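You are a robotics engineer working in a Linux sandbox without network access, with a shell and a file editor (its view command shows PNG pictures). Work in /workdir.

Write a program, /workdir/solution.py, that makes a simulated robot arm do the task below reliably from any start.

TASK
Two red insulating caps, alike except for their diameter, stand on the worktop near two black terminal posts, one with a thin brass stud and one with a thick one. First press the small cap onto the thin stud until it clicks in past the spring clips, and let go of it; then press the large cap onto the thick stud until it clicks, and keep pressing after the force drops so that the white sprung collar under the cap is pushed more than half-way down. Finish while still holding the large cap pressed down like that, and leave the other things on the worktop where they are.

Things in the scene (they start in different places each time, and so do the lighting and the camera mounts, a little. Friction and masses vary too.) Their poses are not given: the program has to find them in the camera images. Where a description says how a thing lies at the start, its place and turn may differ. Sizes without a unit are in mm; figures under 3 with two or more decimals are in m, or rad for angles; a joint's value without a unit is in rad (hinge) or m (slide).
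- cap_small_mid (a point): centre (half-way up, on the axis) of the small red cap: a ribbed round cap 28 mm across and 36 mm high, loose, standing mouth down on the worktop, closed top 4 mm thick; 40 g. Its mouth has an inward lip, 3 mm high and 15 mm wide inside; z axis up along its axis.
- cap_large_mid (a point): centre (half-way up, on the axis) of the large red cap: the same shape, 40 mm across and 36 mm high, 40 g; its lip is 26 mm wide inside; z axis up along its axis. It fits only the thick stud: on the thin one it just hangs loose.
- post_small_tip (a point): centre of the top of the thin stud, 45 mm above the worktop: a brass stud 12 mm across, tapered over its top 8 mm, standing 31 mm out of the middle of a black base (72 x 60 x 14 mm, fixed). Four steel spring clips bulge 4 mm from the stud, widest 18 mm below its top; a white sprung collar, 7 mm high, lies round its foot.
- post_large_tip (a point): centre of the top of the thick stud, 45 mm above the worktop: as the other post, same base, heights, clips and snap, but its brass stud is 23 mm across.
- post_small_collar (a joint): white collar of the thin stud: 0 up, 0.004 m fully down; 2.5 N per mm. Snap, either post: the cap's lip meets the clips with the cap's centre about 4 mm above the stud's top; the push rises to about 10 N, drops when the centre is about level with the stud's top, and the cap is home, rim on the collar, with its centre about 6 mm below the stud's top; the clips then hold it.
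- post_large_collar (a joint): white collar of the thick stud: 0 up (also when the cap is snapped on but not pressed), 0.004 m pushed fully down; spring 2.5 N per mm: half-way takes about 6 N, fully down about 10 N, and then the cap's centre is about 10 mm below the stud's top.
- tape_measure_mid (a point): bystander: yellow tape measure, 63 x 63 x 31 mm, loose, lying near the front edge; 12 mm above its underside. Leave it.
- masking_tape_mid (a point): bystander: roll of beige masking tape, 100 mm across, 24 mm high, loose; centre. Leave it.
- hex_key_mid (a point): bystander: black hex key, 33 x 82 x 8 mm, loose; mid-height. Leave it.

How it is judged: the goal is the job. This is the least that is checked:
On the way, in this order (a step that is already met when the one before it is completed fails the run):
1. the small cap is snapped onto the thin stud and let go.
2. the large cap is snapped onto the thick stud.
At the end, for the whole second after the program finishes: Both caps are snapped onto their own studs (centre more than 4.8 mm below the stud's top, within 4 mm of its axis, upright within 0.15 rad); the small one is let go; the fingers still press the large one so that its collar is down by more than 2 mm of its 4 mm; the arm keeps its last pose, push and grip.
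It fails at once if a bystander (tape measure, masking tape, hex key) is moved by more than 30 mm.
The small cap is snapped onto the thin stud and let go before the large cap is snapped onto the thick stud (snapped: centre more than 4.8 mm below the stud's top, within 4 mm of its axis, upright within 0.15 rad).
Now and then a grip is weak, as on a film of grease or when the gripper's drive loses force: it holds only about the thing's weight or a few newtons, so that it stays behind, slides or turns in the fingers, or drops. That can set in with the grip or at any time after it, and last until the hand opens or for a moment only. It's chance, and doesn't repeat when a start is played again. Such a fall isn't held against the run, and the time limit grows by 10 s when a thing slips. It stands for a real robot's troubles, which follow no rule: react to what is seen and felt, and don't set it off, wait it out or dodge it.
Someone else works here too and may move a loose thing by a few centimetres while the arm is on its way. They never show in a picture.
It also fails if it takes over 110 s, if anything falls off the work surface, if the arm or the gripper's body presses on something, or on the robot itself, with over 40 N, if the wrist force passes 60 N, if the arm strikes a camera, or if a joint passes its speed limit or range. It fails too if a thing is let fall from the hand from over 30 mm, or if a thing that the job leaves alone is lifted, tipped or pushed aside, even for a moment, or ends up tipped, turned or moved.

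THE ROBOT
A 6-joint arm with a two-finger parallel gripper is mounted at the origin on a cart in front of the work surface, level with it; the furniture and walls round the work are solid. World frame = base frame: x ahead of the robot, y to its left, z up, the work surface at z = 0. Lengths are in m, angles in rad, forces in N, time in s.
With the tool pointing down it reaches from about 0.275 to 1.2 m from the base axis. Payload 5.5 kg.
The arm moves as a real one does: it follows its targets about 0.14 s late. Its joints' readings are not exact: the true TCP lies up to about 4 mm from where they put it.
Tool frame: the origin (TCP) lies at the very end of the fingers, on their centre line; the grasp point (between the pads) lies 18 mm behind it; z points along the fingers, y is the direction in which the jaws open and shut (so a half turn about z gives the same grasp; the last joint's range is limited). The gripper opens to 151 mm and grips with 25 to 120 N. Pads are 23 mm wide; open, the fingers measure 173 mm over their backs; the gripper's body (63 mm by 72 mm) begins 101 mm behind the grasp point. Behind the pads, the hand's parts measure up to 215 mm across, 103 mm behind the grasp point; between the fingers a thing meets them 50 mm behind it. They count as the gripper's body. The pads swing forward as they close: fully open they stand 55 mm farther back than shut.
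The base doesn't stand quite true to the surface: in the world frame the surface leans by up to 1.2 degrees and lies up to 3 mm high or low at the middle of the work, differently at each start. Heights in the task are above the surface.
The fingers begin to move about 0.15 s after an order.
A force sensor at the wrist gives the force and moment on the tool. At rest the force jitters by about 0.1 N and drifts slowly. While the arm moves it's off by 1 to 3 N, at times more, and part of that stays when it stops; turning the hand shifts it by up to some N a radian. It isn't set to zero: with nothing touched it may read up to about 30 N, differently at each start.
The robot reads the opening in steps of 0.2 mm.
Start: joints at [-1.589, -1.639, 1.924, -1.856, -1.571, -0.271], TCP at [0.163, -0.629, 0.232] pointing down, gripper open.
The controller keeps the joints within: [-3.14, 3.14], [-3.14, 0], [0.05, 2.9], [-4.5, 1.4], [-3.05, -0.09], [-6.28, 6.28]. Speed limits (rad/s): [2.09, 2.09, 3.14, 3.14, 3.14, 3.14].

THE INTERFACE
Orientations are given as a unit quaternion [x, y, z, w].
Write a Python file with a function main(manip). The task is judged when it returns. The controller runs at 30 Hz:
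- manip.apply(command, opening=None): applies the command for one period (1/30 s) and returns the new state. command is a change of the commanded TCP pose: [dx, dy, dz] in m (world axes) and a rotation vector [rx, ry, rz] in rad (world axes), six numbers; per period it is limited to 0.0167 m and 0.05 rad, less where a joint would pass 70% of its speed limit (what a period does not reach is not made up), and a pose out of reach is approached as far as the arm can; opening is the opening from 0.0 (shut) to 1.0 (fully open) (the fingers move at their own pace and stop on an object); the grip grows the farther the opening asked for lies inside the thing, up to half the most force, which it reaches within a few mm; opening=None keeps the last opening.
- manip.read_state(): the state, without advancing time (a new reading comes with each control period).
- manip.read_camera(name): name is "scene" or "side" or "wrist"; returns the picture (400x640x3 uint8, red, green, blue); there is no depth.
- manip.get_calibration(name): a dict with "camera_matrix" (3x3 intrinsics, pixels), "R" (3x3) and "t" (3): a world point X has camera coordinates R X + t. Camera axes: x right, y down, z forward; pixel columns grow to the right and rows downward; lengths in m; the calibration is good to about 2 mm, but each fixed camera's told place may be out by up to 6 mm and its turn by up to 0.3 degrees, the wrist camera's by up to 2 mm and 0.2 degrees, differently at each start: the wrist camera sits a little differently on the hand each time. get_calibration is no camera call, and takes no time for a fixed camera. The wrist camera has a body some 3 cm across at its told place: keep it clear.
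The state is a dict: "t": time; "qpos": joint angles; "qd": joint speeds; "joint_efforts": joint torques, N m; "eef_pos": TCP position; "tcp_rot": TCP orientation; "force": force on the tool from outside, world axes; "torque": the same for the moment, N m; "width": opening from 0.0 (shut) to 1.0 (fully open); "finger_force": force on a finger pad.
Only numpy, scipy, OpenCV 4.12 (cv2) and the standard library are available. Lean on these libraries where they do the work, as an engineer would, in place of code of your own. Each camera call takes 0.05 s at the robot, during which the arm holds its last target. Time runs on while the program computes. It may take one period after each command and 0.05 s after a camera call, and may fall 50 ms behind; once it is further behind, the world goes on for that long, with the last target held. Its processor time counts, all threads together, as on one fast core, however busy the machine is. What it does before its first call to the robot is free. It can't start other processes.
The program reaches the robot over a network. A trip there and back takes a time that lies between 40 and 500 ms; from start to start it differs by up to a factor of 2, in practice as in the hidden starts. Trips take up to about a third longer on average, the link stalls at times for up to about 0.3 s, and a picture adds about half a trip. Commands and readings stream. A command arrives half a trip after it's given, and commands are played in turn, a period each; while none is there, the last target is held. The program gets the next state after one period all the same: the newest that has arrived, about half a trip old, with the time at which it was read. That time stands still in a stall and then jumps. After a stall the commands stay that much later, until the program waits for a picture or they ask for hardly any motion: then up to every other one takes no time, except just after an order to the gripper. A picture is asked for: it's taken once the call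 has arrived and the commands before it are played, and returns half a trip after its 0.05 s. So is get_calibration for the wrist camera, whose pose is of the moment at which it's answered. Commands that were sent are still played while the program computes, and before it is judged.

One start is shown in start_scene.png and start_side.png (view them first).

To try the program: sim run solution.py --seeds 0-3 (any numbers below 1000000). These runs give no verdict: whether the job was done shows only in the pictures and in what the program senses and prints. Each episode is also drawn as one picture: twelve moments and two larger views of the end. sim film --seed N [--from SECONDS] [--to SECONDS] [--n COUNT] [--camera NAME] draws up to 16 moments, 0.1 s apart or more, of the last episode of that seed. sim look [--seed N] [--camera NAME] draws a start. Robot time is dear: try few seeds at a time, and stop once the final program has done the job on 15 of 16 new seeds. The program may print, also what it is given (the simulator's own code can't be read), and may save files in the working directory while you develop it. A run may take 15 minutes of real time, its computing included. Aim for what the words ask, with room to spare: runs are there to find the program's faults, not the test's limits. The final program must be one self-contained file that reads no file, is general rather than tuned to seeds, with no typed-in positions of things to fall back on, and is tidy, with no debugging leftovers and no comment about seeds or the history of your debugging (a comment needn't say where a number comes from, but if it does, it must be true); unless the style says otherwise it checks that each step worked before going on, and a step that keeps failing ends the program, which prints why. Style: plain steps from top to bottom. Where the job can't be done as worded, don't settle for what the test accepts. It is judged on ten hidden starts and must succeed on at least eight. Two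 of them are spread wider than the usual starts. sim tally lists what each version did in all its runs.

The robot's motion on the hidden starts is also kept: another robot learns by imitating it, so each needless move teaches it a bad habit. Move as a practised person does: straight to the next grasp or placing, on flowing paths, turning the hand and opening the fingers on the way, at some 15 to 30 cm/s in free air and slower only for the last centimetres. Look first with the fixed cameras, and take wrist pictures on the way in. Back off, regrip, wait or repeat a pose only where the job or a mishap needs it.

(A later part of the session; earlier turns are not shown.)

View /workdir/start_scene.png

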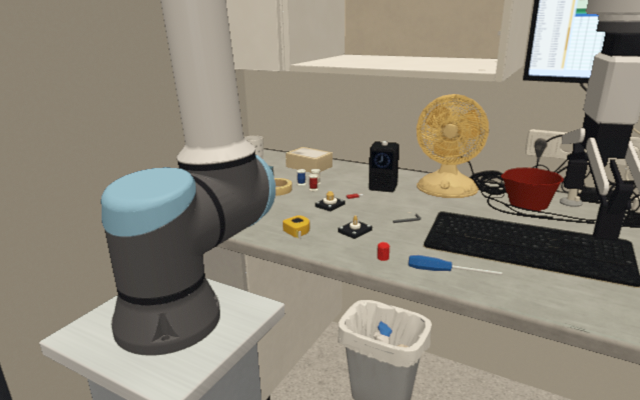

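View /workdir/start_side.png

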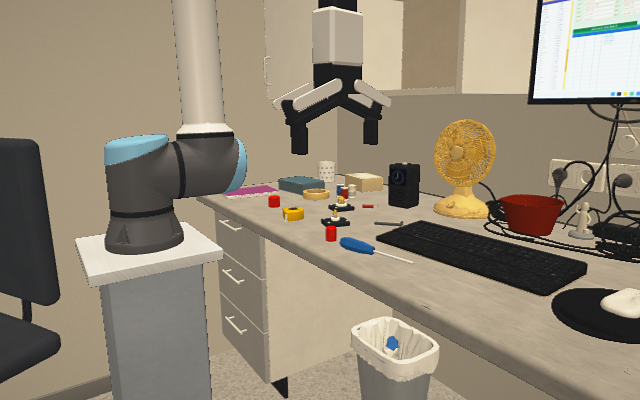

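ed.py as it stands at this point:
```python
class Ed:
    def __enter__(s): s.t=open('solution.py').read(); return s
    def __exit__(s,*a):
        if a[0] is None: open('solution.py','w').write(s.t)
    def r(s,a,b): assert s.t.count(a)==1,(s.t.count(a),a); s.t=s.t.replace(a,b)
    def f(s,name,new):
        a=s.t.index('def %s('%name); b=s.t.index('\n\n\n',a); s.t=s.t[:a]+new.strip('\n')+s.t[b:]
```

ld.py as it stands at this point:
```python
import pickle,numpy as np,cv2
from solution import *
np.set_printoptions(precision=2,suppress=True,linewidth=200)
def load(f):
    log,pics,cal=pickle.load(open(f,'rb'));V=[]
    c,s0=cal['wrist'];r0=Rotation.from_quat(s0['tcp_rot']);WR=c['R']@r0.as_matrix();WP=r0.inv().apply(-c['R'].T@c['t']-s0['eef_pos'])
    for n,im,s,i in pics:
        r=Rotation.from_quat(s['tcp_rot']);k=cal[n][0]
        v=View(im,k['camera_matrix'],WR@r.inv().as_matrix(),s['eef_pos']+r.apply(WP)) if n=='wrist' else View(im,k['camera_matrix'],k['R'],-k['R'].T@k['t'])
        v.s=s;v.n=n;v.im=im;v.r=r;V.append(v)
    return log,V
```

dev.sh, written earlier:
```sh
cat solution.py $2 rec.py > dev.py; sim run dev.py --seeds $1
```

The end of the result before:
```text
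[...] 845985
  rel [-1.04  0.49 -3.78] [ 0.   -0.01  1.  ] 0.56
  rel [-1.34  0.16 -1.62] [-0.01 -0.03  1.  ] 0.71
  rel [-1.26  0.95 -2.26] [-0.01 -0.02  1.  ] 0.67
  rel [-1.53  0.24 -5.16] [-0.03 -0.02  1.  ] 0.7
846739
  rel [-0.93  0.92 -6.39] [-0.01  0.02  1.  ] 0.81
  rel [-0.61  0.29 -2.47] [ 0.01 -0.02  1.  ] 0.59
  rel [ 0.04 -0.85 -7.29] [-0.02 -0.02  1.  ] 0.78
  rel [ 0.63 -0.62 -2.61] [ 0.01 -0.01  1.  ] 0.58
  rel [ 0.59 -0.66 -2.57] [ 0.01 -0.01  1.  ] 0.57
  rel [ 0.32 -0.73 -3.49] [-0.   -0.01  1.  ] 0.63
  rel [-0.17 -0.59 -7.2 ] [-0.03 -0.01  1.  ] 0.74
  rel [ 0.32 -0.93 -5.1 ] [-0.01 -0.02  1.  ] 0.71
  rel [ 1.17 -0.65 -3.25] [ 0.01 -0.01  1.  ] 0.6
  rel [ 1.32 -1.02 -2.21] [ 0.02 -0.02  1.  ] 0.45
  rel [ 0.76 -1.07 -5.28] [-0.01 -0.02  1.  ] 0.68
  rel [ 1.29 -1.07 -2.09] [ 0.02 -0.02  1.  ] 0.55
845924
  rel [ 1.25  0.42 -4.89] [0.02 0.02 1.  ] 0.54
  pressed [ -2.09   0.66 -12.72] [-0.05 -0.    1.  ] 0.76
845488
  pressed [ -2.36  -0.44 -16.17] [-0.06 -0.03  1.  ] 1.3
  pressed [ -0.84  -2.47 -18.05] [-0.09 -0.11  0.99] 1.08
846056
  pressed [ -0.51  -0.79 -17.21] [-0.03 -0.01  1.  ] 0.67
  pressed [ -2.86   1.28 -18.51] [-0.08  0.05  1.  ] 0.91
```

```bash
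cd /workdir; python3 - <<'E'
from ed import Ed
with Ed() as e:
    e.r("    cap = find_cap_on_stud(arm.wrist_view(), size, Cap(post, UP, 0.0))","    view = arm.wrist_view()\n    cap = find_cap_on_stud(view, size, Cap(covered_post(view, post), UP, 0.0))")
    e.r("job.held(arm).centre[2] < 0.006 and","job.held(arm).centre[2] < 0.005 and")
    e.r("GRIP_DEPTH = 0.006","GRIP_DEPTH = 0.007")
E
sh dev.sh 5-8
```

```text
seed 5: ran (25.17 s)
  peaks (forces smoothed over 0.04 s; joint_speed as a share of its limit): {'wrist_N': 16.77, 'joint_speed': 0.37}
  printed:
    DBG survey dict_values([array([0.5404, 0.2908, 0.018 ]), array([ 0.5491, -0.1262,  0.018 ])]) dict_values([array([0.506 , 0.0313, 0.045 ]), array([0.6258, 0.018 , 0.045 ])])
    DBG picked 6.9083 0.21 [0.5252 0.2455 0.0202] -0.21876906390901113
    DBG carried Cap(centre=array([-0.0012,  0.0004, -0.0055]), axis=array([-0.,  0., -1.]), misfit=np.float64(0.24234006395046717)) [0.5102 0.0219 0.0444] -0.7102525167511741
    DBG click 16.9 -1.0 11.7583
    DBG collar [-1.7363  0.2305  7.1444] 12.6917
    DBG slide (array([-0.7285,  0.4943, -1.5179]), array([-0.0405,  0.0275,  0.9988]), np.float64(0.9659198282123241)) at [-1.8273  0.9114 10.7109]
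    DBG picked 16.75 0.16 [ 0.5535 -0.1345  0.0178] -0.5999999999999999
    DBG carried Cap(centre=array([-0.0017,  0.0005, -0.0028]), axis=array([ 0.1092,  0.    , -0.994 ]), misfit=np.float64(0.2228811243404659)) [0.6327 0.0133 0.0437] 0.18274617487445616
    DBG click 17.8 0.2 21.7667
    DBG collar [-1.101   0.1446  6.9175] 22.7167
    DBG collar [-1.6353  0.2426 10.1896] 23.475
    DBG slide (array([-0.5996, -0.634 , -3.5852]), array([-0.0333, -0.0352,  0.9988]), np.float64(0.8211611004468764)) at [-1.5685  0.2323 11.0682]
    both caps are on; holding the large one down
    END 23.7917 [ -0.2826 -10.3349   7.8944]
    d/r_846739.pkl
seed 6: ran (26.24 s)
  peaks (forces smoothed over 0.04 s; joint_speed as a share of its limit): {'wrist_N': 18.86, 'joint_speed': 0.31}
  printed:
    DBG survey dict_values([array([ 0.4477, -0.1025,  0.018 ]), array([0.3943, 0.3519, 0.018 ])]) dict_values([array([0.4739, 0.0233, 0.045 ]), array([ 0.5889, -0.1736,  0.045 ])])
    DBG picked 5.4667 0.29 [ 0.4359 -0.119   0.0191] -0.3252497753077918
    DBG carried Cap(centre=array([-0.0008,  0.0008, -0.007 ]), axis=array([-0.,  0., -1.]), misfit=np.float64(0.17700213725735123)) [0.4585 0.0013 0.0499] 0.35999142427180264
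    DBG click 18.9 -2.7 10.6333
    DBG collar [-1.1757  0.3503  7.343 ] 11.5917
    DBG slide (array([-0.9646, -0.7605, -2.8742]), array([-0.0536, -0.0423,  0.9977]), np.float64(0.9027563758984163)) at [-1.0036 -0.4555 12.4041]
    DBG picked 16.5917 0.22 [0.3686 0.2955 0.0219] 0.35999142427180253
    DBG carried Cap(centre=array([-0.0002,  0.0004, -0.0082]), axis=array([-0.,  0., -1.]), misfit=np.float64(0.2359138746700325)) [ 0.5774 -0.1921  0.0475] -0.18172861802741014
    DBG click 18.7 -1.4 22.7167
    DBG collar [-1.229   0.6014  7.0013] 23.6917
    DBG collar [-1.552   0.9152 10.6486] 24.4583
    DBG slide (array([-0.9635, -0.3481, -2.4254]), array([-0.0535, -0.0193,  0.9984]), np.float64(0.7364909428768844)) at [-3.0497 -1.6131 12.6506]
    both caps are on; holding the large one down
    END 24.8167 [-6.6316 11.4458 11.8598]
    d/r_845922.pkl
seed 7: ran (26.14 s)
  peaks (forces smoothed over 0.04 s; joint_speed as a share of its limit): {'wrist_N': 20.25, 'joint_speed': 0.4}
  printed:
    DBG survey dict_values([array([0.4   , 0.0912, 0.018 ]), array([ 0.4357, -0.1491,  0.018 ])]) dict_values([array([ 0.5992, -0.1555,  0.045 ]), array([0.4795, 0.0373, 0.045 ])])
    DBG picked 5.8667 0.27 [0.4125 0.1014 0.0204] -0.14749620116003037
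    DBG carried Cap(centre=array([ 0.0003, -0.0008, -0.007 ]), axis=array([ 0.0151,  0.    , -0.9999]), misfit=np.float64(0.3011802103459951)) [ 0.6084 -0.1571  0.0455] -0.14749620116003026
    DBG click 20.4 -0.3 10.8583
    DBG collar [-1.4276  0.7476  7.5896] 11.9083
    DBG slide (array([-0.7178, -0.2661, -1.8092]), array([-0.0399, -0.0148,  0.9991]), np.float64(1.0795083961849188)) at [-2.3588 -0.0007  9.9917]
    DBG picked 16.7333 0.25 [ 0.4434 -0.1492  0.018 ] -1.5707963267948968
    DBG carried Cap(centre=array([-0.0008, -0.0006, -0.0051]), axis=array([-0.,  0., -1.]), misfit=np.float64(0.2807498669899069)) [0.4851 0.0366 0.0471] 0.42964748182834417
    DBG click 18.1 0.5 22.8333
    DBG collar [-1.3388  0.3344  7.7268] 23.75
    DBG collar [-1.9241  0.089  10.5549] 24.4583
    DBG slide (array([-0.7691, -1.0079, -2.8794]), array([-0.0427, -0.056 ,  0.9975]), np.float64(0.6946754514632354)) at [ 0.2284 -0.1318 10.4561]
    both caps are on; holding the large one down
    END 24.7417 [-0.9581 -7.3981 11.4472]
    d/r_846340.pkl
seed 8: ran (26.89 s)
  peaks (forces smoothed over 0.04 s; joint_speed as a share of its limit): {'wrist_N': 17.32, 'joint_speed': 0.39}; upsets: ['cap_small was moved 16 mm at 4.6 s']
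  printed:
    DBG survey dict_values([array([0.4316, 0.2553, 0.018 ]), array([ 0.4267, -0.1975,  0.018 ])]) dict_values([array([0.5537, 0.1594, 0.045 ]), array([ 0.5717, -0.1402,  0.045 ])])
    DBG picked 7.15 0.24 [0.4456 0.2838 0.0178] -0.12441379413811342
    DBG carried Cap(centre=array([-0.0004, -0.0005, -0.0048]), axis=array([ 0.,  0., -1.]), misfit=np.float64(0.2718719032808664)) [0.5539 0.1574 0.0445] -0.12441379413811361
    DBG click 17.2 -1.4 12.2583
    DBG collar [-1.2609  0.0264  6.711 ] 13.275
    DBG slide (array([-1.1098, -0.0226, -2.1406]), array([-0.0617, -0.0013,  0.9981]), np.float64(1.0740012264291556)) at [-2.5443  0.2555 11.1029]
    DBG picked 18.4833 0.22 [ 0.4203 -0.201   0.0189] -0.5097824440080152
    DBG carried Cap(centre=array([-0.0007, -0.0004, -0.0058]), axis=array([-0.,  0., -1.]), misfit=np.float64(0.21792630650402212)) [ 0.572 -0.136  0.044] -0.5097824440080148
    DBG click 15.1 0.3 23.3
    DBG collar [-1.2309  0.8126  7.0496] 24.35
    DBG collar [-2.4718  1.5813 11.4392] 25.075
    DBG slide (array([-1.3431,  0.5768, -3.5913]), array([-0.0746,  0.032 ,  0.9967]), np.float64(0.5433790743695347)) at [-0.6703  0.3341 10.9967]
    both caps are on; holding the large one down
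    END 25.4833 [-1.6768  1.9447 18.3862]
    d/r_847062.pkl
seed 5 drawn, picture: /workdir/pics/film_14_5.png
seed 6 drawn, picture: /workdir/pics/film_14_6.png
seed 7 drawn, picture: /workdir/pics/film_14_7.png
seed 8 drawn, picture: /workdir/pics/film_14_8.png
4 run
```

View /workdir/pics/film_14_5.png

```bash
cd /workdir; cat > mo.py <<'E'
from ld import *
import sys
rows=[]
for f in sys.argv[1:]:
    log,V=load(f'd/r_{f}.pkl');a=[cv2.resize(v.im[:330,130:550,::-1],(300,236)) for v in V if v.n=='wrist'][:6]
    rows.append(np.hstack(a+[a[0]*0]*(6-len(a))))
cv2.imwrite('m.png',np.vstack(rows))
E
python3 mo.py 846739 845922 846340 847062
```

View /workdir/m.png

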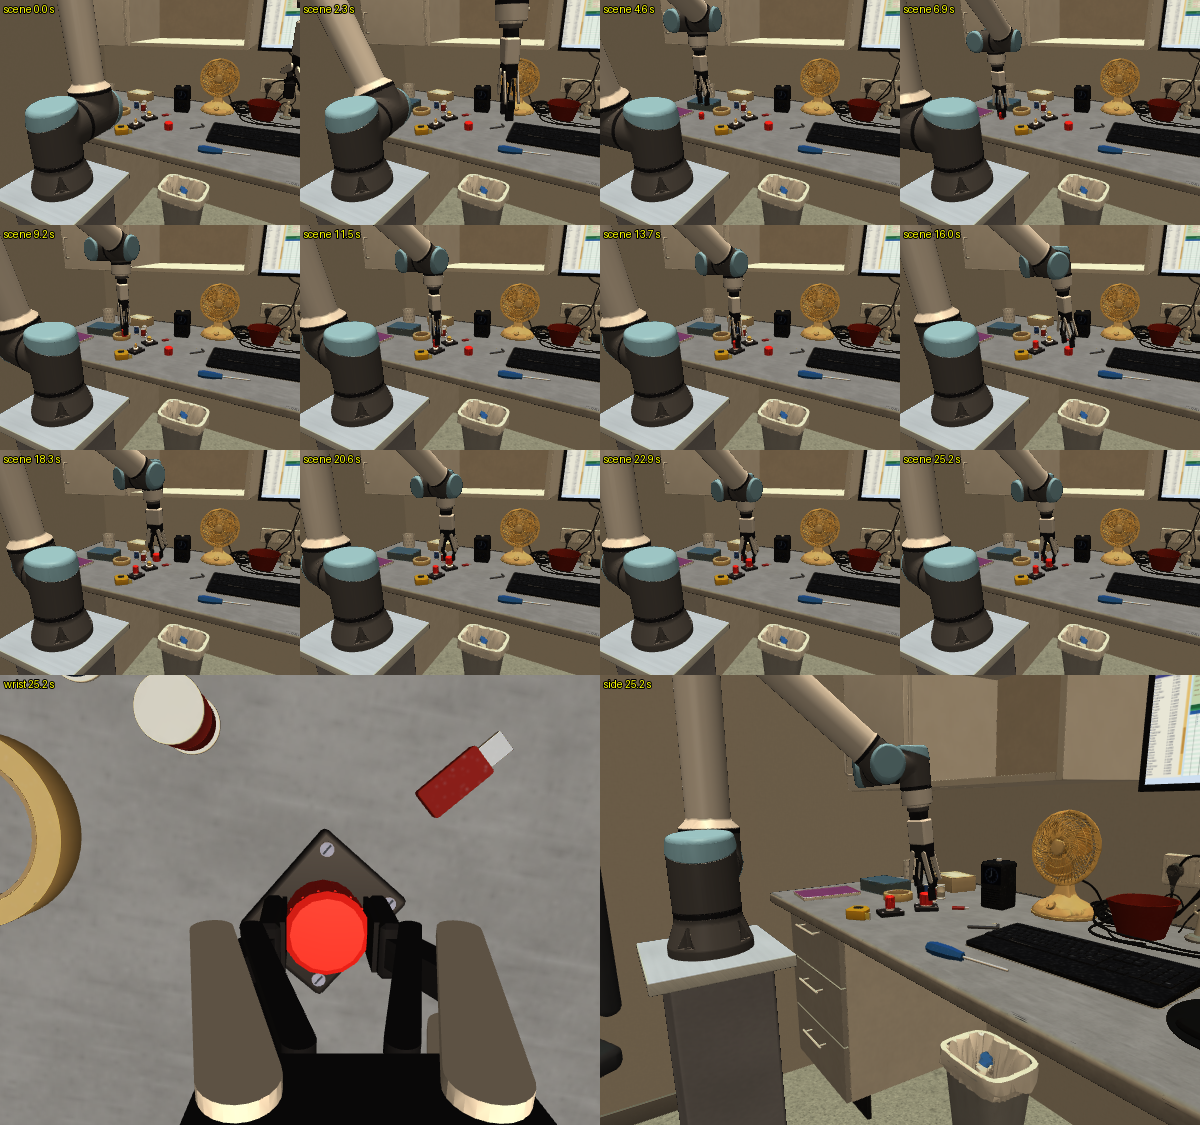

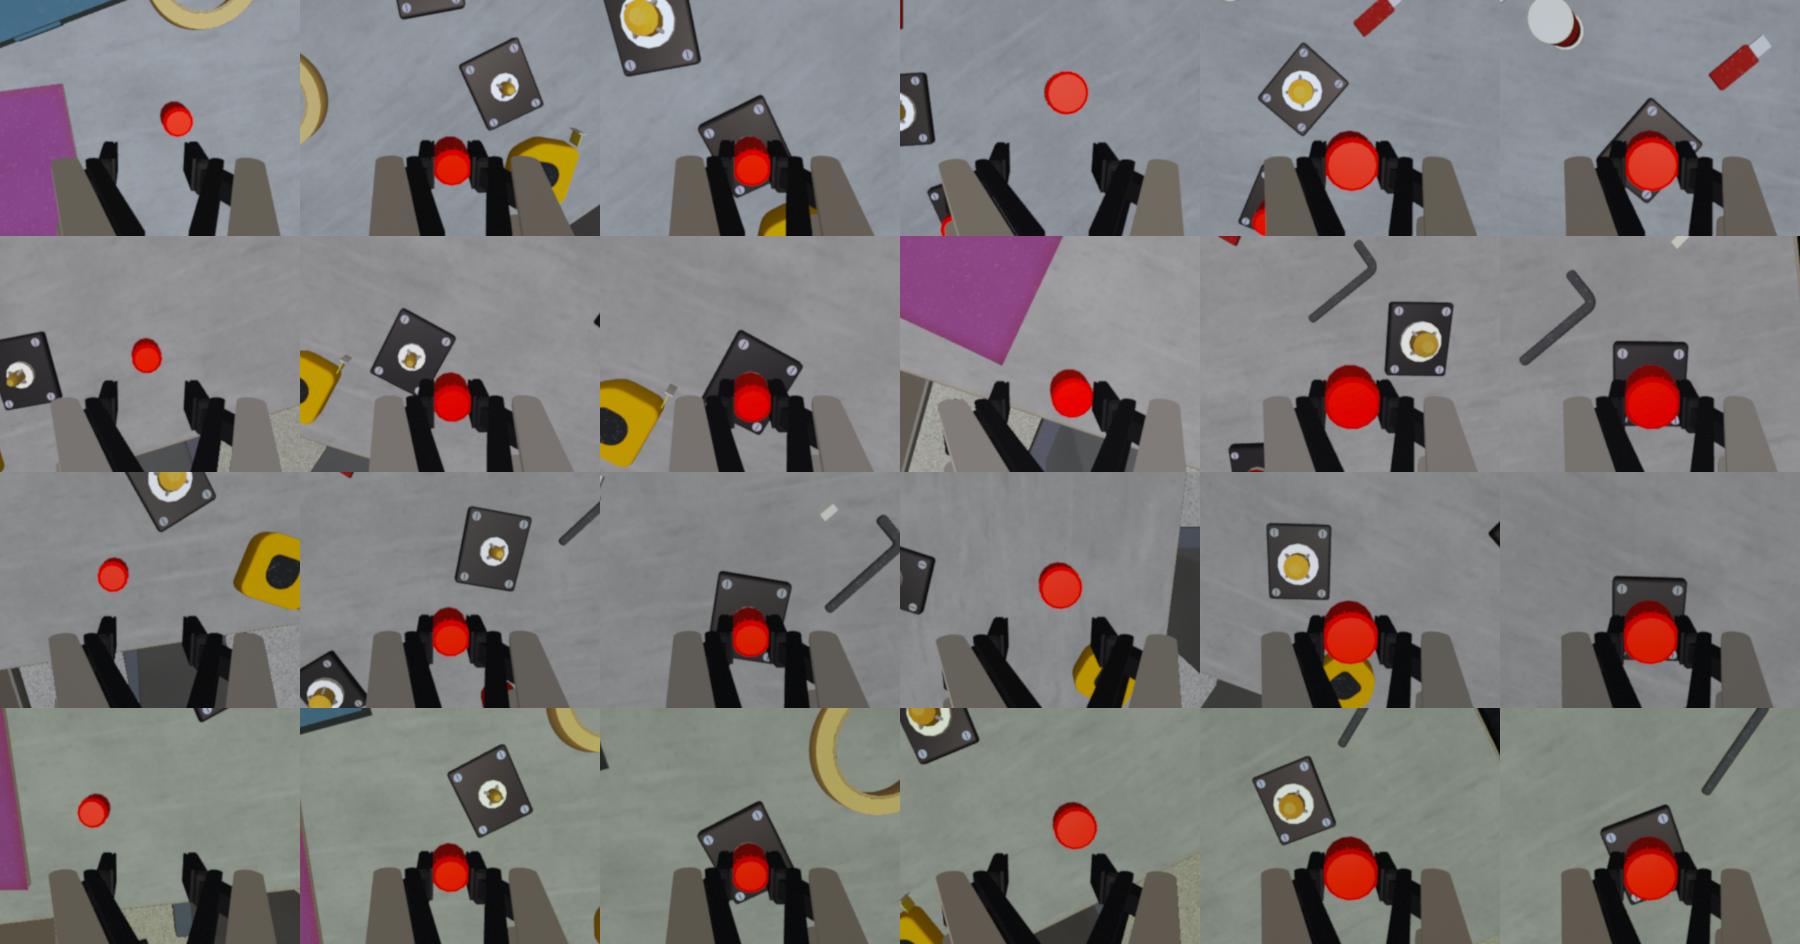

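```bash
cd /workdir; python3 - <<'E'
from ed import Ed
with Ed() as e:
    e.r("job.held(arm).centre[2] < 0.005 and cap.axis[2] > 0.99","job.held(arm).centre[2] < 0.0035 and cap.axis[2] > 0.987")
    e.f('come_up_to','''
def hand_for(arm, job, size):
    """The yaw and lean for taking this cap to its post: turned just enough for the camera to face the post."""
    cap, post = job.caps[size], job.posts[size]
    course = np.arctan2(post[1] - cap[1], post[0] - cap[0]) if apart(cap, post) > 0.06 else arm.yaw()
    yaw = wrapped(course + np.clip(wrapped(arm.yaw() - course), -1.2, 1.2))
    lean = lean_for(cap, post)
    most_yaw = LEAN_YAW if lean else np.pi / 2
    return np.clip(yaw, -most_yaw, most_yaw), lean


def come_up_to(arm, target, yaw, lean, height, short, abort=lambda: False):
    """Fly towards a target and stop short of it, so that the hand does not hide it from the wrist camera."""
    ahead, aside = heading(yaw), heading(yaw + np.pi / 2)
    bearing = (target - arm.pos) @ aside / max(apart(target, arm.pos), 0.1)
    goal = at_height(target - (short + 0.6 * lean * height) * ahead - short * bearing * aside, height)
    goal[:2] *= max(0.3 / np.hypot(*goal[:2]), 1)
    return arm.travel(goal, pointing_down(yaw, lean), abort)
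''')
    e.r("def travel(self, goal, rot, clear_height, abort","def travel(self, goal, rot, abort")
    e.r("max(self.pos[2], clear_height)","max(self.pos[2], CLEAR_HEIGHT)")
    e.r("0.03 * UP, rot, CLEAR_HEIGHT)","0.03 * UP, rot)")
    l="CLEAR_HEIGHT = 0.085    # of the TCP: fingers and a held cap pass over a capped post\n"
    e.r(l,"");e.r("LEAN_YAW = 0.6\n",l);e.r("over the desk\n","over the desk\nLEAN_YAW = 0.6          # leaning back helps with that only within this yaw\n")
    e.r("come_up_to(arm, guess, lean_for(guess, job.posts[size]), max(CLEAR_HEIGHT, guess[2] + 0.05), 0.02, 0.016, 1.4)","come_up_to(arm, guess, *hand_for(arm, job, size), max(CLEAR_HEIGHT, guess[2] + 0.05), 0.022)")
    e.r("come_up_to(arm, below, lean_for(below), 0.22, 0.0, 0.04, np.pi)","come_up_to(arm, below, np.clip(arm.yaw(), -LEAN_YAW, LEAN_YAW), lean_for(below), SEARCH_HEIGHT, 0.04)")
    e.r("come_up_to(arm, guess, lean_for(guess, job.caps[size]), height, 0.06, 0.0, 0.95,","come_up_to(arm, guess, *hand_for(arm, job, size), height, 0.048,")
    e.r("height = 0.22\n","height = SEARCH_HEIGHT\n")
    e.r("TRIES = 4\n","TRIES = 4\nSEARCH_HEIGHT = 0.2     # of the TCP, for a wide view\n")
    e.r("""        if size in found and height == CLEAR_HEIGHT:
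            job.posts.update(found)
""","""        if size in found and height == CLEAR_HEIGHT:
            if size is SMALL:       # the fixed cameras err alike on the things still to come
                for places in (job.caps, job.posts):
                    if LARGE in places:
                        places[LARGE] = places[LARGE] + np.clip(flat(found[SMALL] - guess), -0.025, 0.025)
            job.posts.update(found)
""")
    e.r("    goal[:2] *= max(0.3 / np.hypot(*goal[:2]), 1)\n","    goal[:2] *= max(0.3 / np.hypot(*goal[:2]), 1)\n    if height == SEARCH_HEIGHT:     # up here the camera, too, must keep off the cabinet\n        goal[0] = min(goal[0], WRIST_REACH - 0.04)\n")
E
cat > ov2.py <<'E'

# harness: loosen the grip in mid-carry, once per cap
_step=Arm.step;_carry=carry_to_post;_W={'n':None,'done':set(),'w':0}
def carry_to_post(arm,job,size):
    if size not in _W['done']: _W['done'].add(size);_W['n']=int(np.random.default_rng().integers(14,30));_W['w']=2*size.radius+.001
    return _carry(arm,job,size)
def _st(self,pos=None,rot=None):
    o=self.opening
    if _W['n'] is not None:
        _W['n']-=1
        if -5<_W['n']<0: self.opening=_W['w']
    _step(self,pos,rot);self.opening=o
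Arm.step=_st
_fc=find_cap
def find_cap(v,s,g):
    c=_fc(v,s,g);print('  find',c);return c
E
sh dev.sh 9-11 ov2.py
```

```text
seed 9: stopped at 54.02 s: the arm or the gripper's body pressed on something with over 40 N (arm upper on work_chair_c1) (54.02 s, 0.46 s of it while the program computed)
  peaks (forces smoothed over 0.04 s; joint_speed as a share of its limit): {'wrist_N': 44.96, 'joint_speed': 0.56}; upsets: ['cap_small was moved 22 mm at 2.5 s']
  printed:
    DBG survey dict_values([array([ 0.3835, -0.2629,  0.018 ]), array([0.47  , 0.3018, 0.018 ])]) dict_values([array([ 0.4954, -0.0285,  0.045 ]), array([0.6014, 0.1309, 0.045 ])])
      find Cap(centre=array([ 0.3679, -0.2814,  0.0189]), axis=array([0., 0., 1.]), misfit=np.float64(0.3115921527809391))
    DBG picked 4.8583 0.31 [ 0.3679 -0.2814  0.0189] -0.0746528186800386
    the small cap slipped out of the fingers
      find Cap(centre=array([ 0.4118, -0.1241,  0.0155]), axis=array([0.0515, 0.9987, 0.    ]), misfit=np.float64(0.18154500093387166))
      find Cap(centre=array([ 0.4105, -0.1236,  0.0157]), axis=array([0.0546, 0.9985, 0.    ]), misfit=np.float64(0.1372535683983468))
    standing the small cap up
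      find Cap(centre=array([ 0.3688, -0.284 ,  0.0188]), axis=array([0., 0., 1.]), misfit=np.float64(0.2995164651474126))
    DBG picked 21.45 0.3 [ 0.3688 -0.284   0.0188] -0.09884323074871118
    DBG carried Cap(centre=array([-0.0005,  0.0012, -0.0063]), axis=array([ 0.,  0., -1.]), misfit=np.float64(0.20021882993520987)) [ 0.5006 -0.0335  0.0444] -0.08931831477528718
    DBG click 20.2 -1.9 26.925
    DBG collar [-1.7541  0.8356  6.9957] 27.875
    DBG slide (array([-1.57  , -0.098 , -4.2157]), array([-0.0872, -0.0054,  0.9962]), np.float64(1.0830599309055091)) at [-1.3617  0.6936 11.6017]
      find Cap(centre=array([0.4848, 0.3048, 0.0174]), axis=array([0., 0., 1.]), misfit=np.float64(0.24233422547337424))
    DBG picked 32.9083 0.24 [0.4848 0.3048 0.0174] 0.4342804608230116
    the large cap slipped out of the fingers
      find None
    searching for the large cap
      find Cap(centre=array([0.5228, 0.0256, 0.0199]), axis=array([ 0.9793, -0.2023,  0.    ]), misfit=np.float64(0.42934277438120927))
      find Cap(centre=array([0.5217, 0.0258, 0.0198]), axis=array([ 0.9758, -0.2185,  0.    ]), misfit=np.float64(0.33474299480214265))
      find Cap(centre=array([0.5215, 0.0262, 0.0196]), axis=array([ 0.9765, -0.2156,  0.    ]), misfit=np.float64(0.2635707649869131))
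    standing the large cap up
      find Cap(centre=array([0.4883, 0.3076, 0.0182]), axis=array([-0.9783,  0.2072,  0.    ]), misfit=np.float64(0.17333824919167315))
      find Cap(centre=array([0.4883, 0.3074, 0.0181]), axis=array([-0.9782,  0.2078,  0.    ]), misfit=np.float64(0.18006773930265918))
    standing the large cap up
seed 10: stopped at 48.84 s: the arm or the gripper's body pressed on something with over 40 N (arm upper on work_chair_c1) (48.84 s, 0.43 s of it while the program computed)
  peaks (forces smoothed over 0.04 s; joint_speed as a share of its limit): {'wrist_N': 37.23, 'joint_speed': 0.46}
  printed:
    DBG survey dict_values([array([ 0.3825, -0.2672,  0.018 ]), array([0.4646, 0.2178, 0.018 ])]) dict_values([array([0.6278, 0.15  , 0.045 ]), array([ 0.5511, -0.0707,  0.045 ])])
      find Cap(centre=array([ 0.3799, -0.2734,  0.0174]), axis=array([0., 0., 1.]), misfit=np.float64(0.27019008513588444))
    DBG picked 5.6583 0.27 [ 0.3799 -0.2734  0.0174] -0.16068680327093246
    the small cap slipped out of the fingers
      find Cap(centre=array([ 0.413 , -0.2286,  0.0151]), axis=array([-0.1439, -0.9896,  0.    ]), misfit=np.float64(0.23559150520139735))
      find Cap(centre=array([ 0.413 , -0.2276,  0.0148]), axis=array([-0.1811, -0.9835,  0.    ]), misfit=np.float64(0.13047326876150306))
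    standing the small cap up
      find Cap(centre=array([ 0.377 , -0.2747,  0.0186]), axis=array([0., 0., 1.]), misfit=np.float64(0.2744278687937794))
    DBG picked 22.3917 0.27 [ 0.377  -0.2747  0.0186] 0.6000000000000001
    DBG carried Cap(centre=array([-0.0009, -0.0015, -0.0033]), axis=array([ 0.1164,  0.    , -0.9932]), misfit=np.float64(0.26332744751925224)) [0.6245 0.141  0.0445] 0.6
    DBG click 20.1 -2.3 29.0333
    DBG collar [-1.6412  0.3093  7.6299] 30.1
    DBG slide (array([-0.6403, -1.0771, -5.1691]), array([-0.0356, -0.0598,  0.9976]), np.float64(0.8935570831004931)) at [-3.6527  0.3579 11.7012]
      find Cap(centre=array([0.4497, 0.1732, 0.02  ]), axis=array([0., 0., 1.]), misfit=np.float64(0.23847655404411314))
    DBG picked 34.8917 0.24 [0.4497 0.1732 0.02  ] -0.07948065857019351
    the large cap slipped out of the fingers
      find Cap(centre=array([ 0.5121, -0.0215,  0.0204]), axis=array([-0.9705,  0.2411,  0.    ]), misfit=np.float64(0.2542142909766159))
      find Cap(centre=array([ 0.5122, -0.0221,  0.0205]), axis=array([-0.9707,  0.2401,  0.    ]), misfit=np.float64(0.28787917838260796))
    standing the large cap up
      find Cap(centre=array([0.4502, 0.1734, 0.0219]), axis=array([-0.8099,  0.5866,  0.    ]), misfit=np.float64(0.22947255709645792))
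      find Cap(centre=array([0.4511, 0.1731, 0.0218]), axis=array([-0.8102,  0.5861,  0.    ]), misfit=np.float64(0.2491192670544423))
    standing the large cap up
seed 11: stopped at 49.53 s: the force at the wrist passed 60 N (49.53 s, 0.31 s of it while the program computed)
  peaks (forces smoothed over 0.04 s; joint_speed as a share of its limit): {'wrist_N': 63.96, 'joint_speed': 0.51}
  printed:
    DBG survey dict_values([array([ 0.3465, -0.2987,  0.018 ]), array([0.4478, 0.1413, 0.018 ])]) dict_values([array([ 0.4551, -0.0046,  0.045 ]), array([ 0.4848, -0.0992,  0.045 ])])
      find Cap(centre=array([ 0.3513, -0.3008,  0.0167]), axis=array([0., 0., 1.]), misfit=np.float64(0.2584992957639682))
    DBG picked 4.9167 0.26 [ 0.3513 -0.3008  0.0167] 0.016948239679964446
    the small cap slipped out of the fingers
      find Cap(centre=array([ 0.3603, -0.1345,  0.0127]), axis=array([-0.5827,  0.8127,  0.    ]), misfit=np.float64(0.15837804727056679))
      find Cap(centre=array([ 0.361 , -0.1333,  0.0127]), axis=array([-0.5816,  0.8134,  0.    ]), misfit=np.float64(0.15812306560151082))
    standing the small cap up
      find Cap(centre=array([ 0.3527, -0.3038,  0.0124]), axis=array([ 0.5763, -0.8173,  0.    ]), misfit=np.float64(0.27922515398122))
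      find Cap(centre=array([ 0.3526, -0.3036,  0.012 ]), axis=array([ 0.594 , -0.8044,  0.    ]), misfit=np.float64(0.23296626308551163))
    standing the small cap up
      find Cap(centre=array([ 0.352 , -0.3043,  0.0117]), axis=array([ 0.5993, -0.8005,  0.    ]), misfit=np.float64(0.198339743438572))
      find Cap(centre=array([ 0.3519, -0.3039,  0.0119]), axis=array([ 0.5996, -0.8003,  0.    ]), misfit=np.float64(0.1815038271649016))
    standing the small cap up
      find Cap(centre=array([ 0.3518, -0.3083,  0.0157]), axis=array([0., 0., 1.]), misfit=np.float64(0.27230974033640504))
    DBG picked 38.4333 0.27 [ 0.3518 -0.3083  0.0157] 1.9198621771937625
    DBG carried Cap(centre=array([-0.001 ,  0.0008, -0.004 ]), axis=array([-0.,  0., -1.]), misfit=np.float64(0.41421399912991774)) [ 0.4242 -0.0102  0.0405] 1.5707963267948963
    DBG click 18.7 -1.0 43.65
    DBG collar [-1.9454  0.5634  7.3643] 44.575
    DBG slide (array([ 0.4898, -1.5372, -2.2826]), array([ 0.0272, -0.0854,  0.996 ]), np.float64(1.3553388675426112)) at [-0.402  -1.1409 10.6785]
      find Cap(centre=array([0.4485, 0.1326, 0.0168]), axis=array([0., 0., 1.]), misfit=np.float64(0.16201034052293065))
seed 9 drawn, picture: /workdir/pics/film_17_9.png
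seed 10 drawn, picture: /workdir/pics/film_17_10.png
seed 11 drawn, picture: /workdir/pics/film_17_11.png
3 run
```

View /workdir/pics/film_17_9.png

View /workdir/pics/film_17_11.png

View /workdir/pics/film_17_10.png

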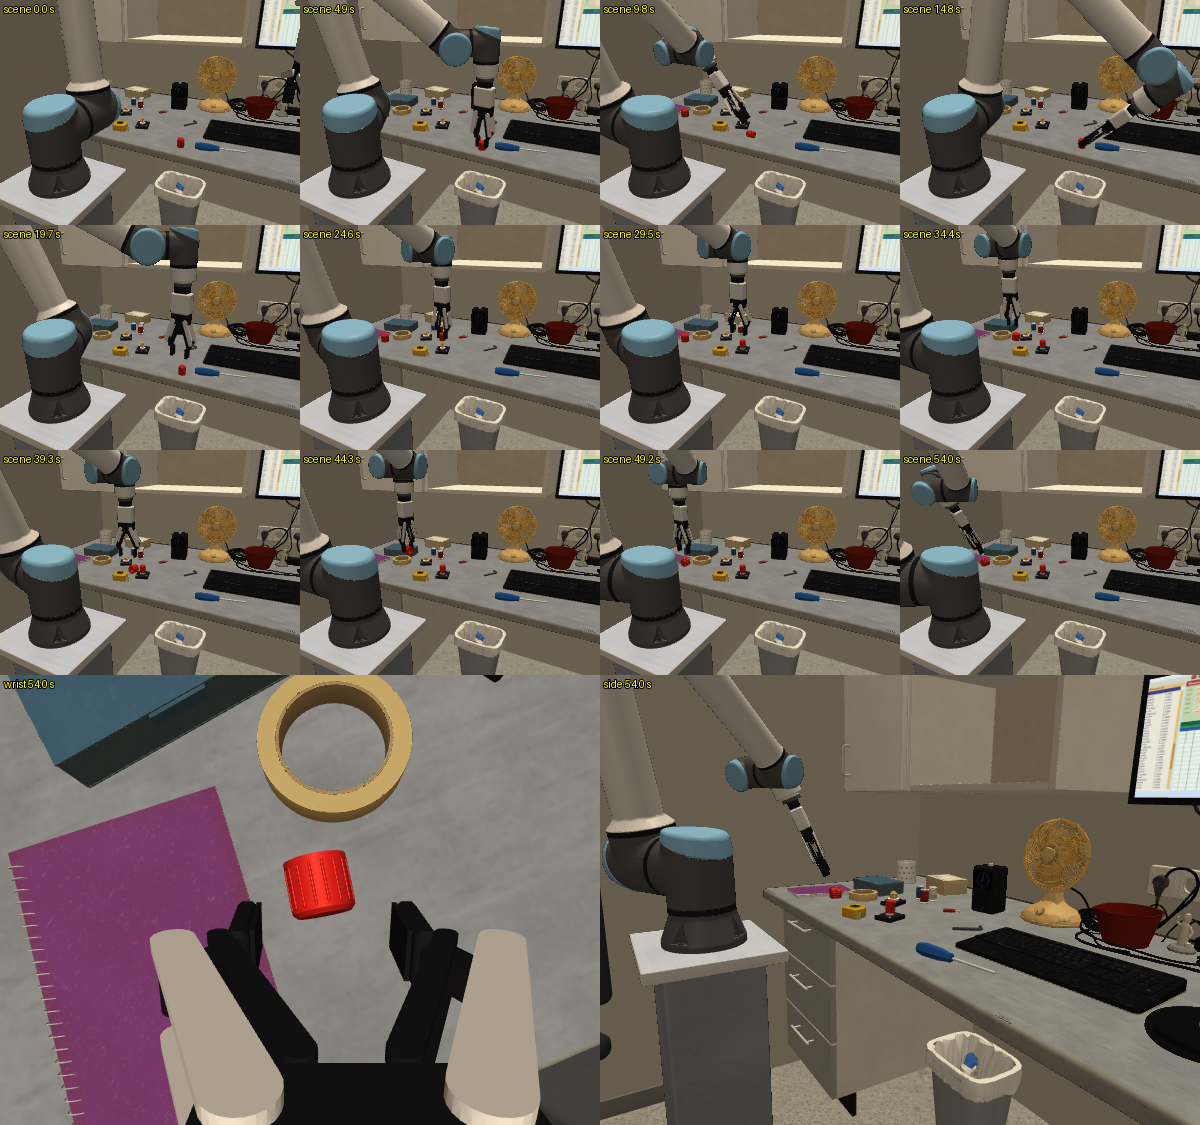

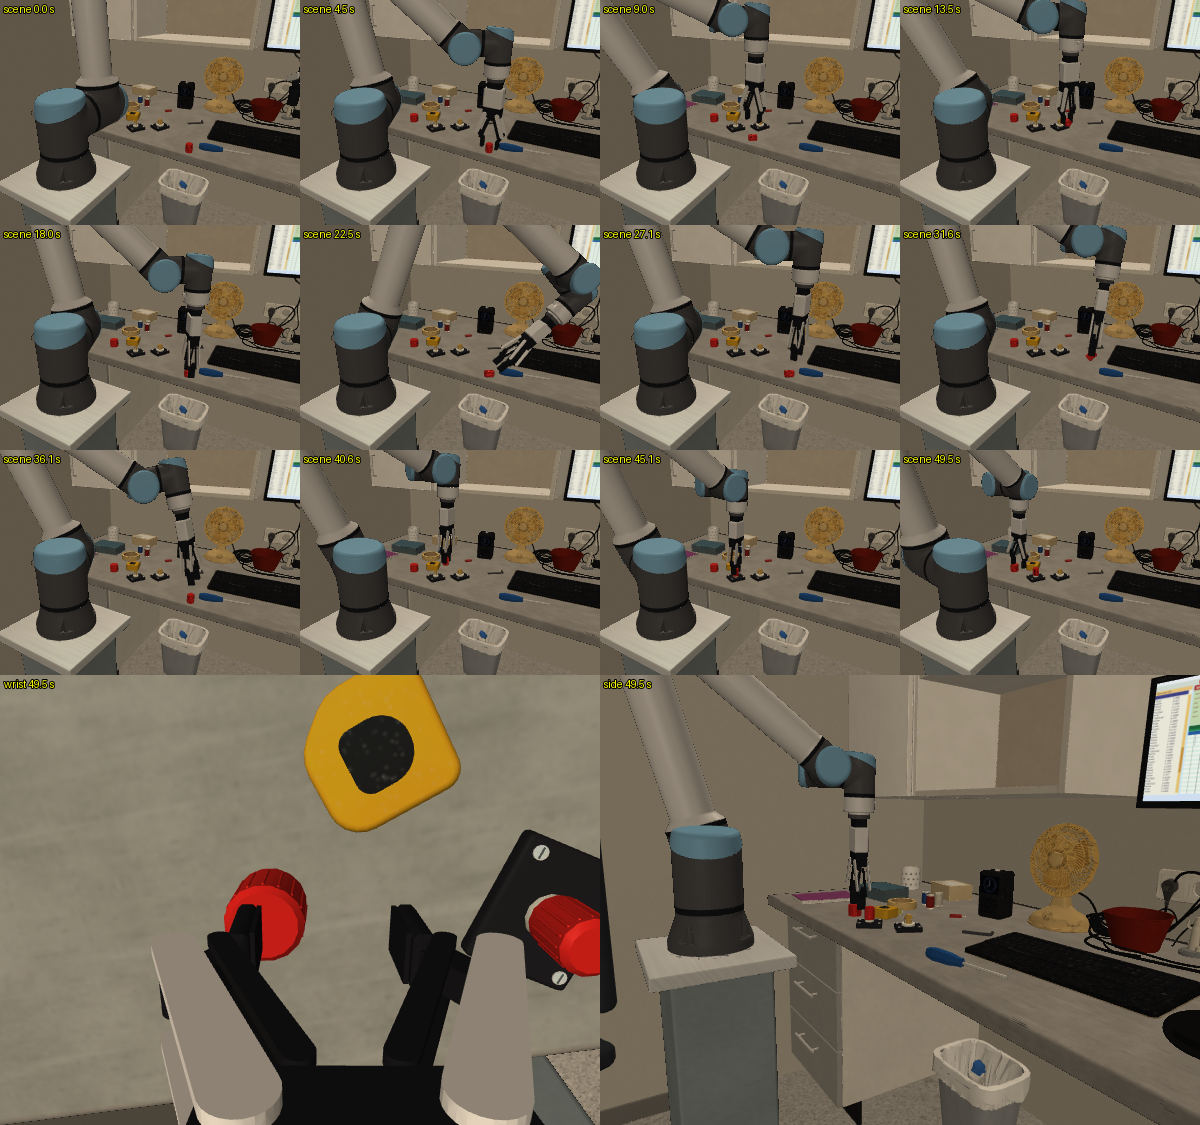

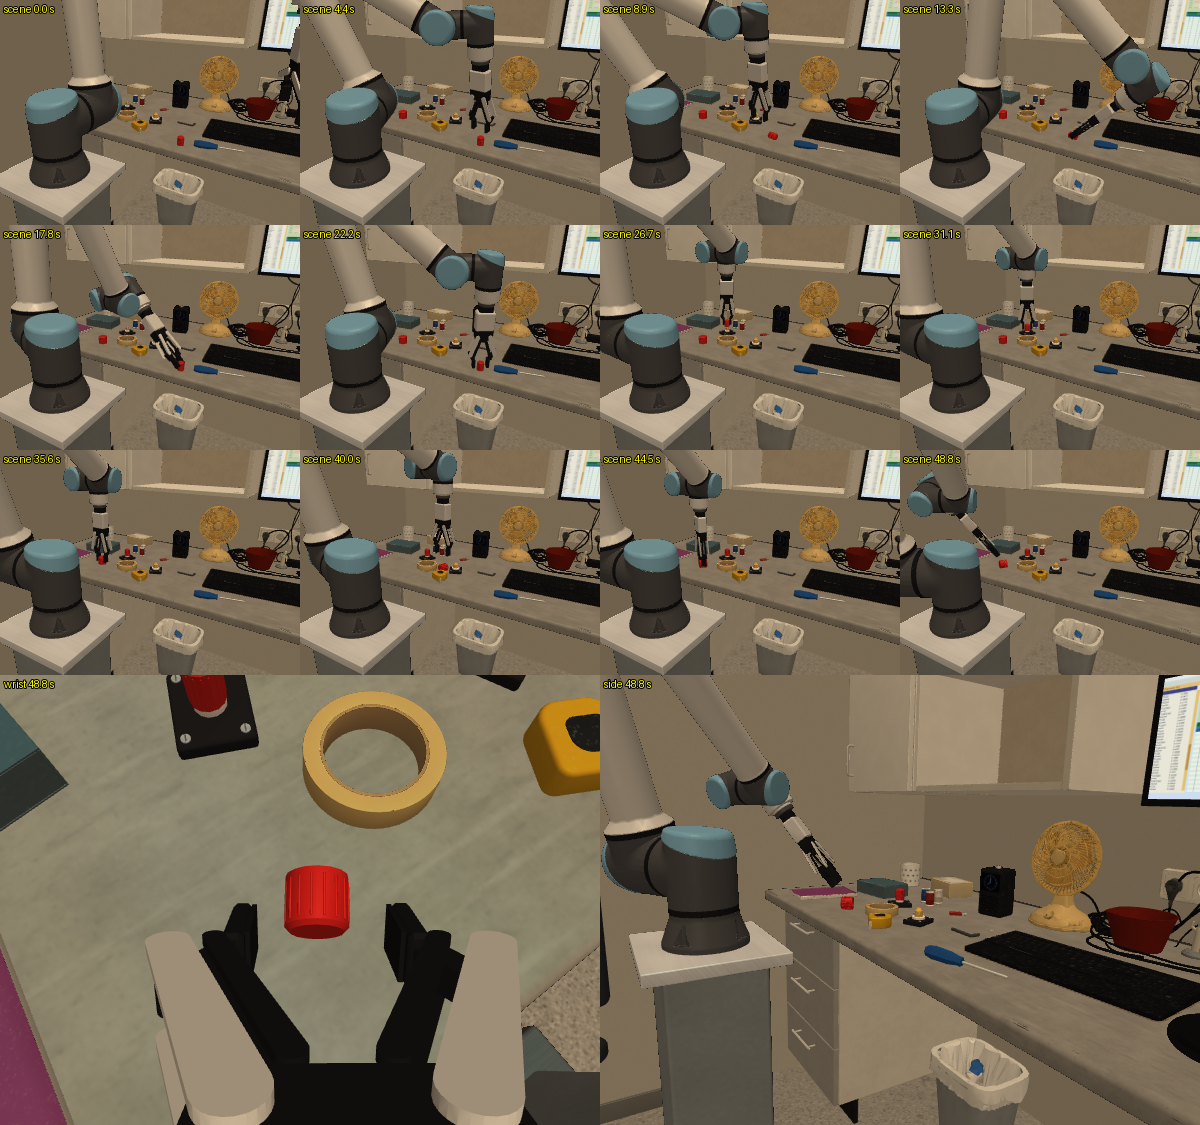

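```bash
cd /workdir; f=$(sim film --seed 11 --from 46.5 --to 49.5 --n 16 --camera wrist | grep -o '/workdir.*png'); cp $f m.png
```

View /workdir/m.png

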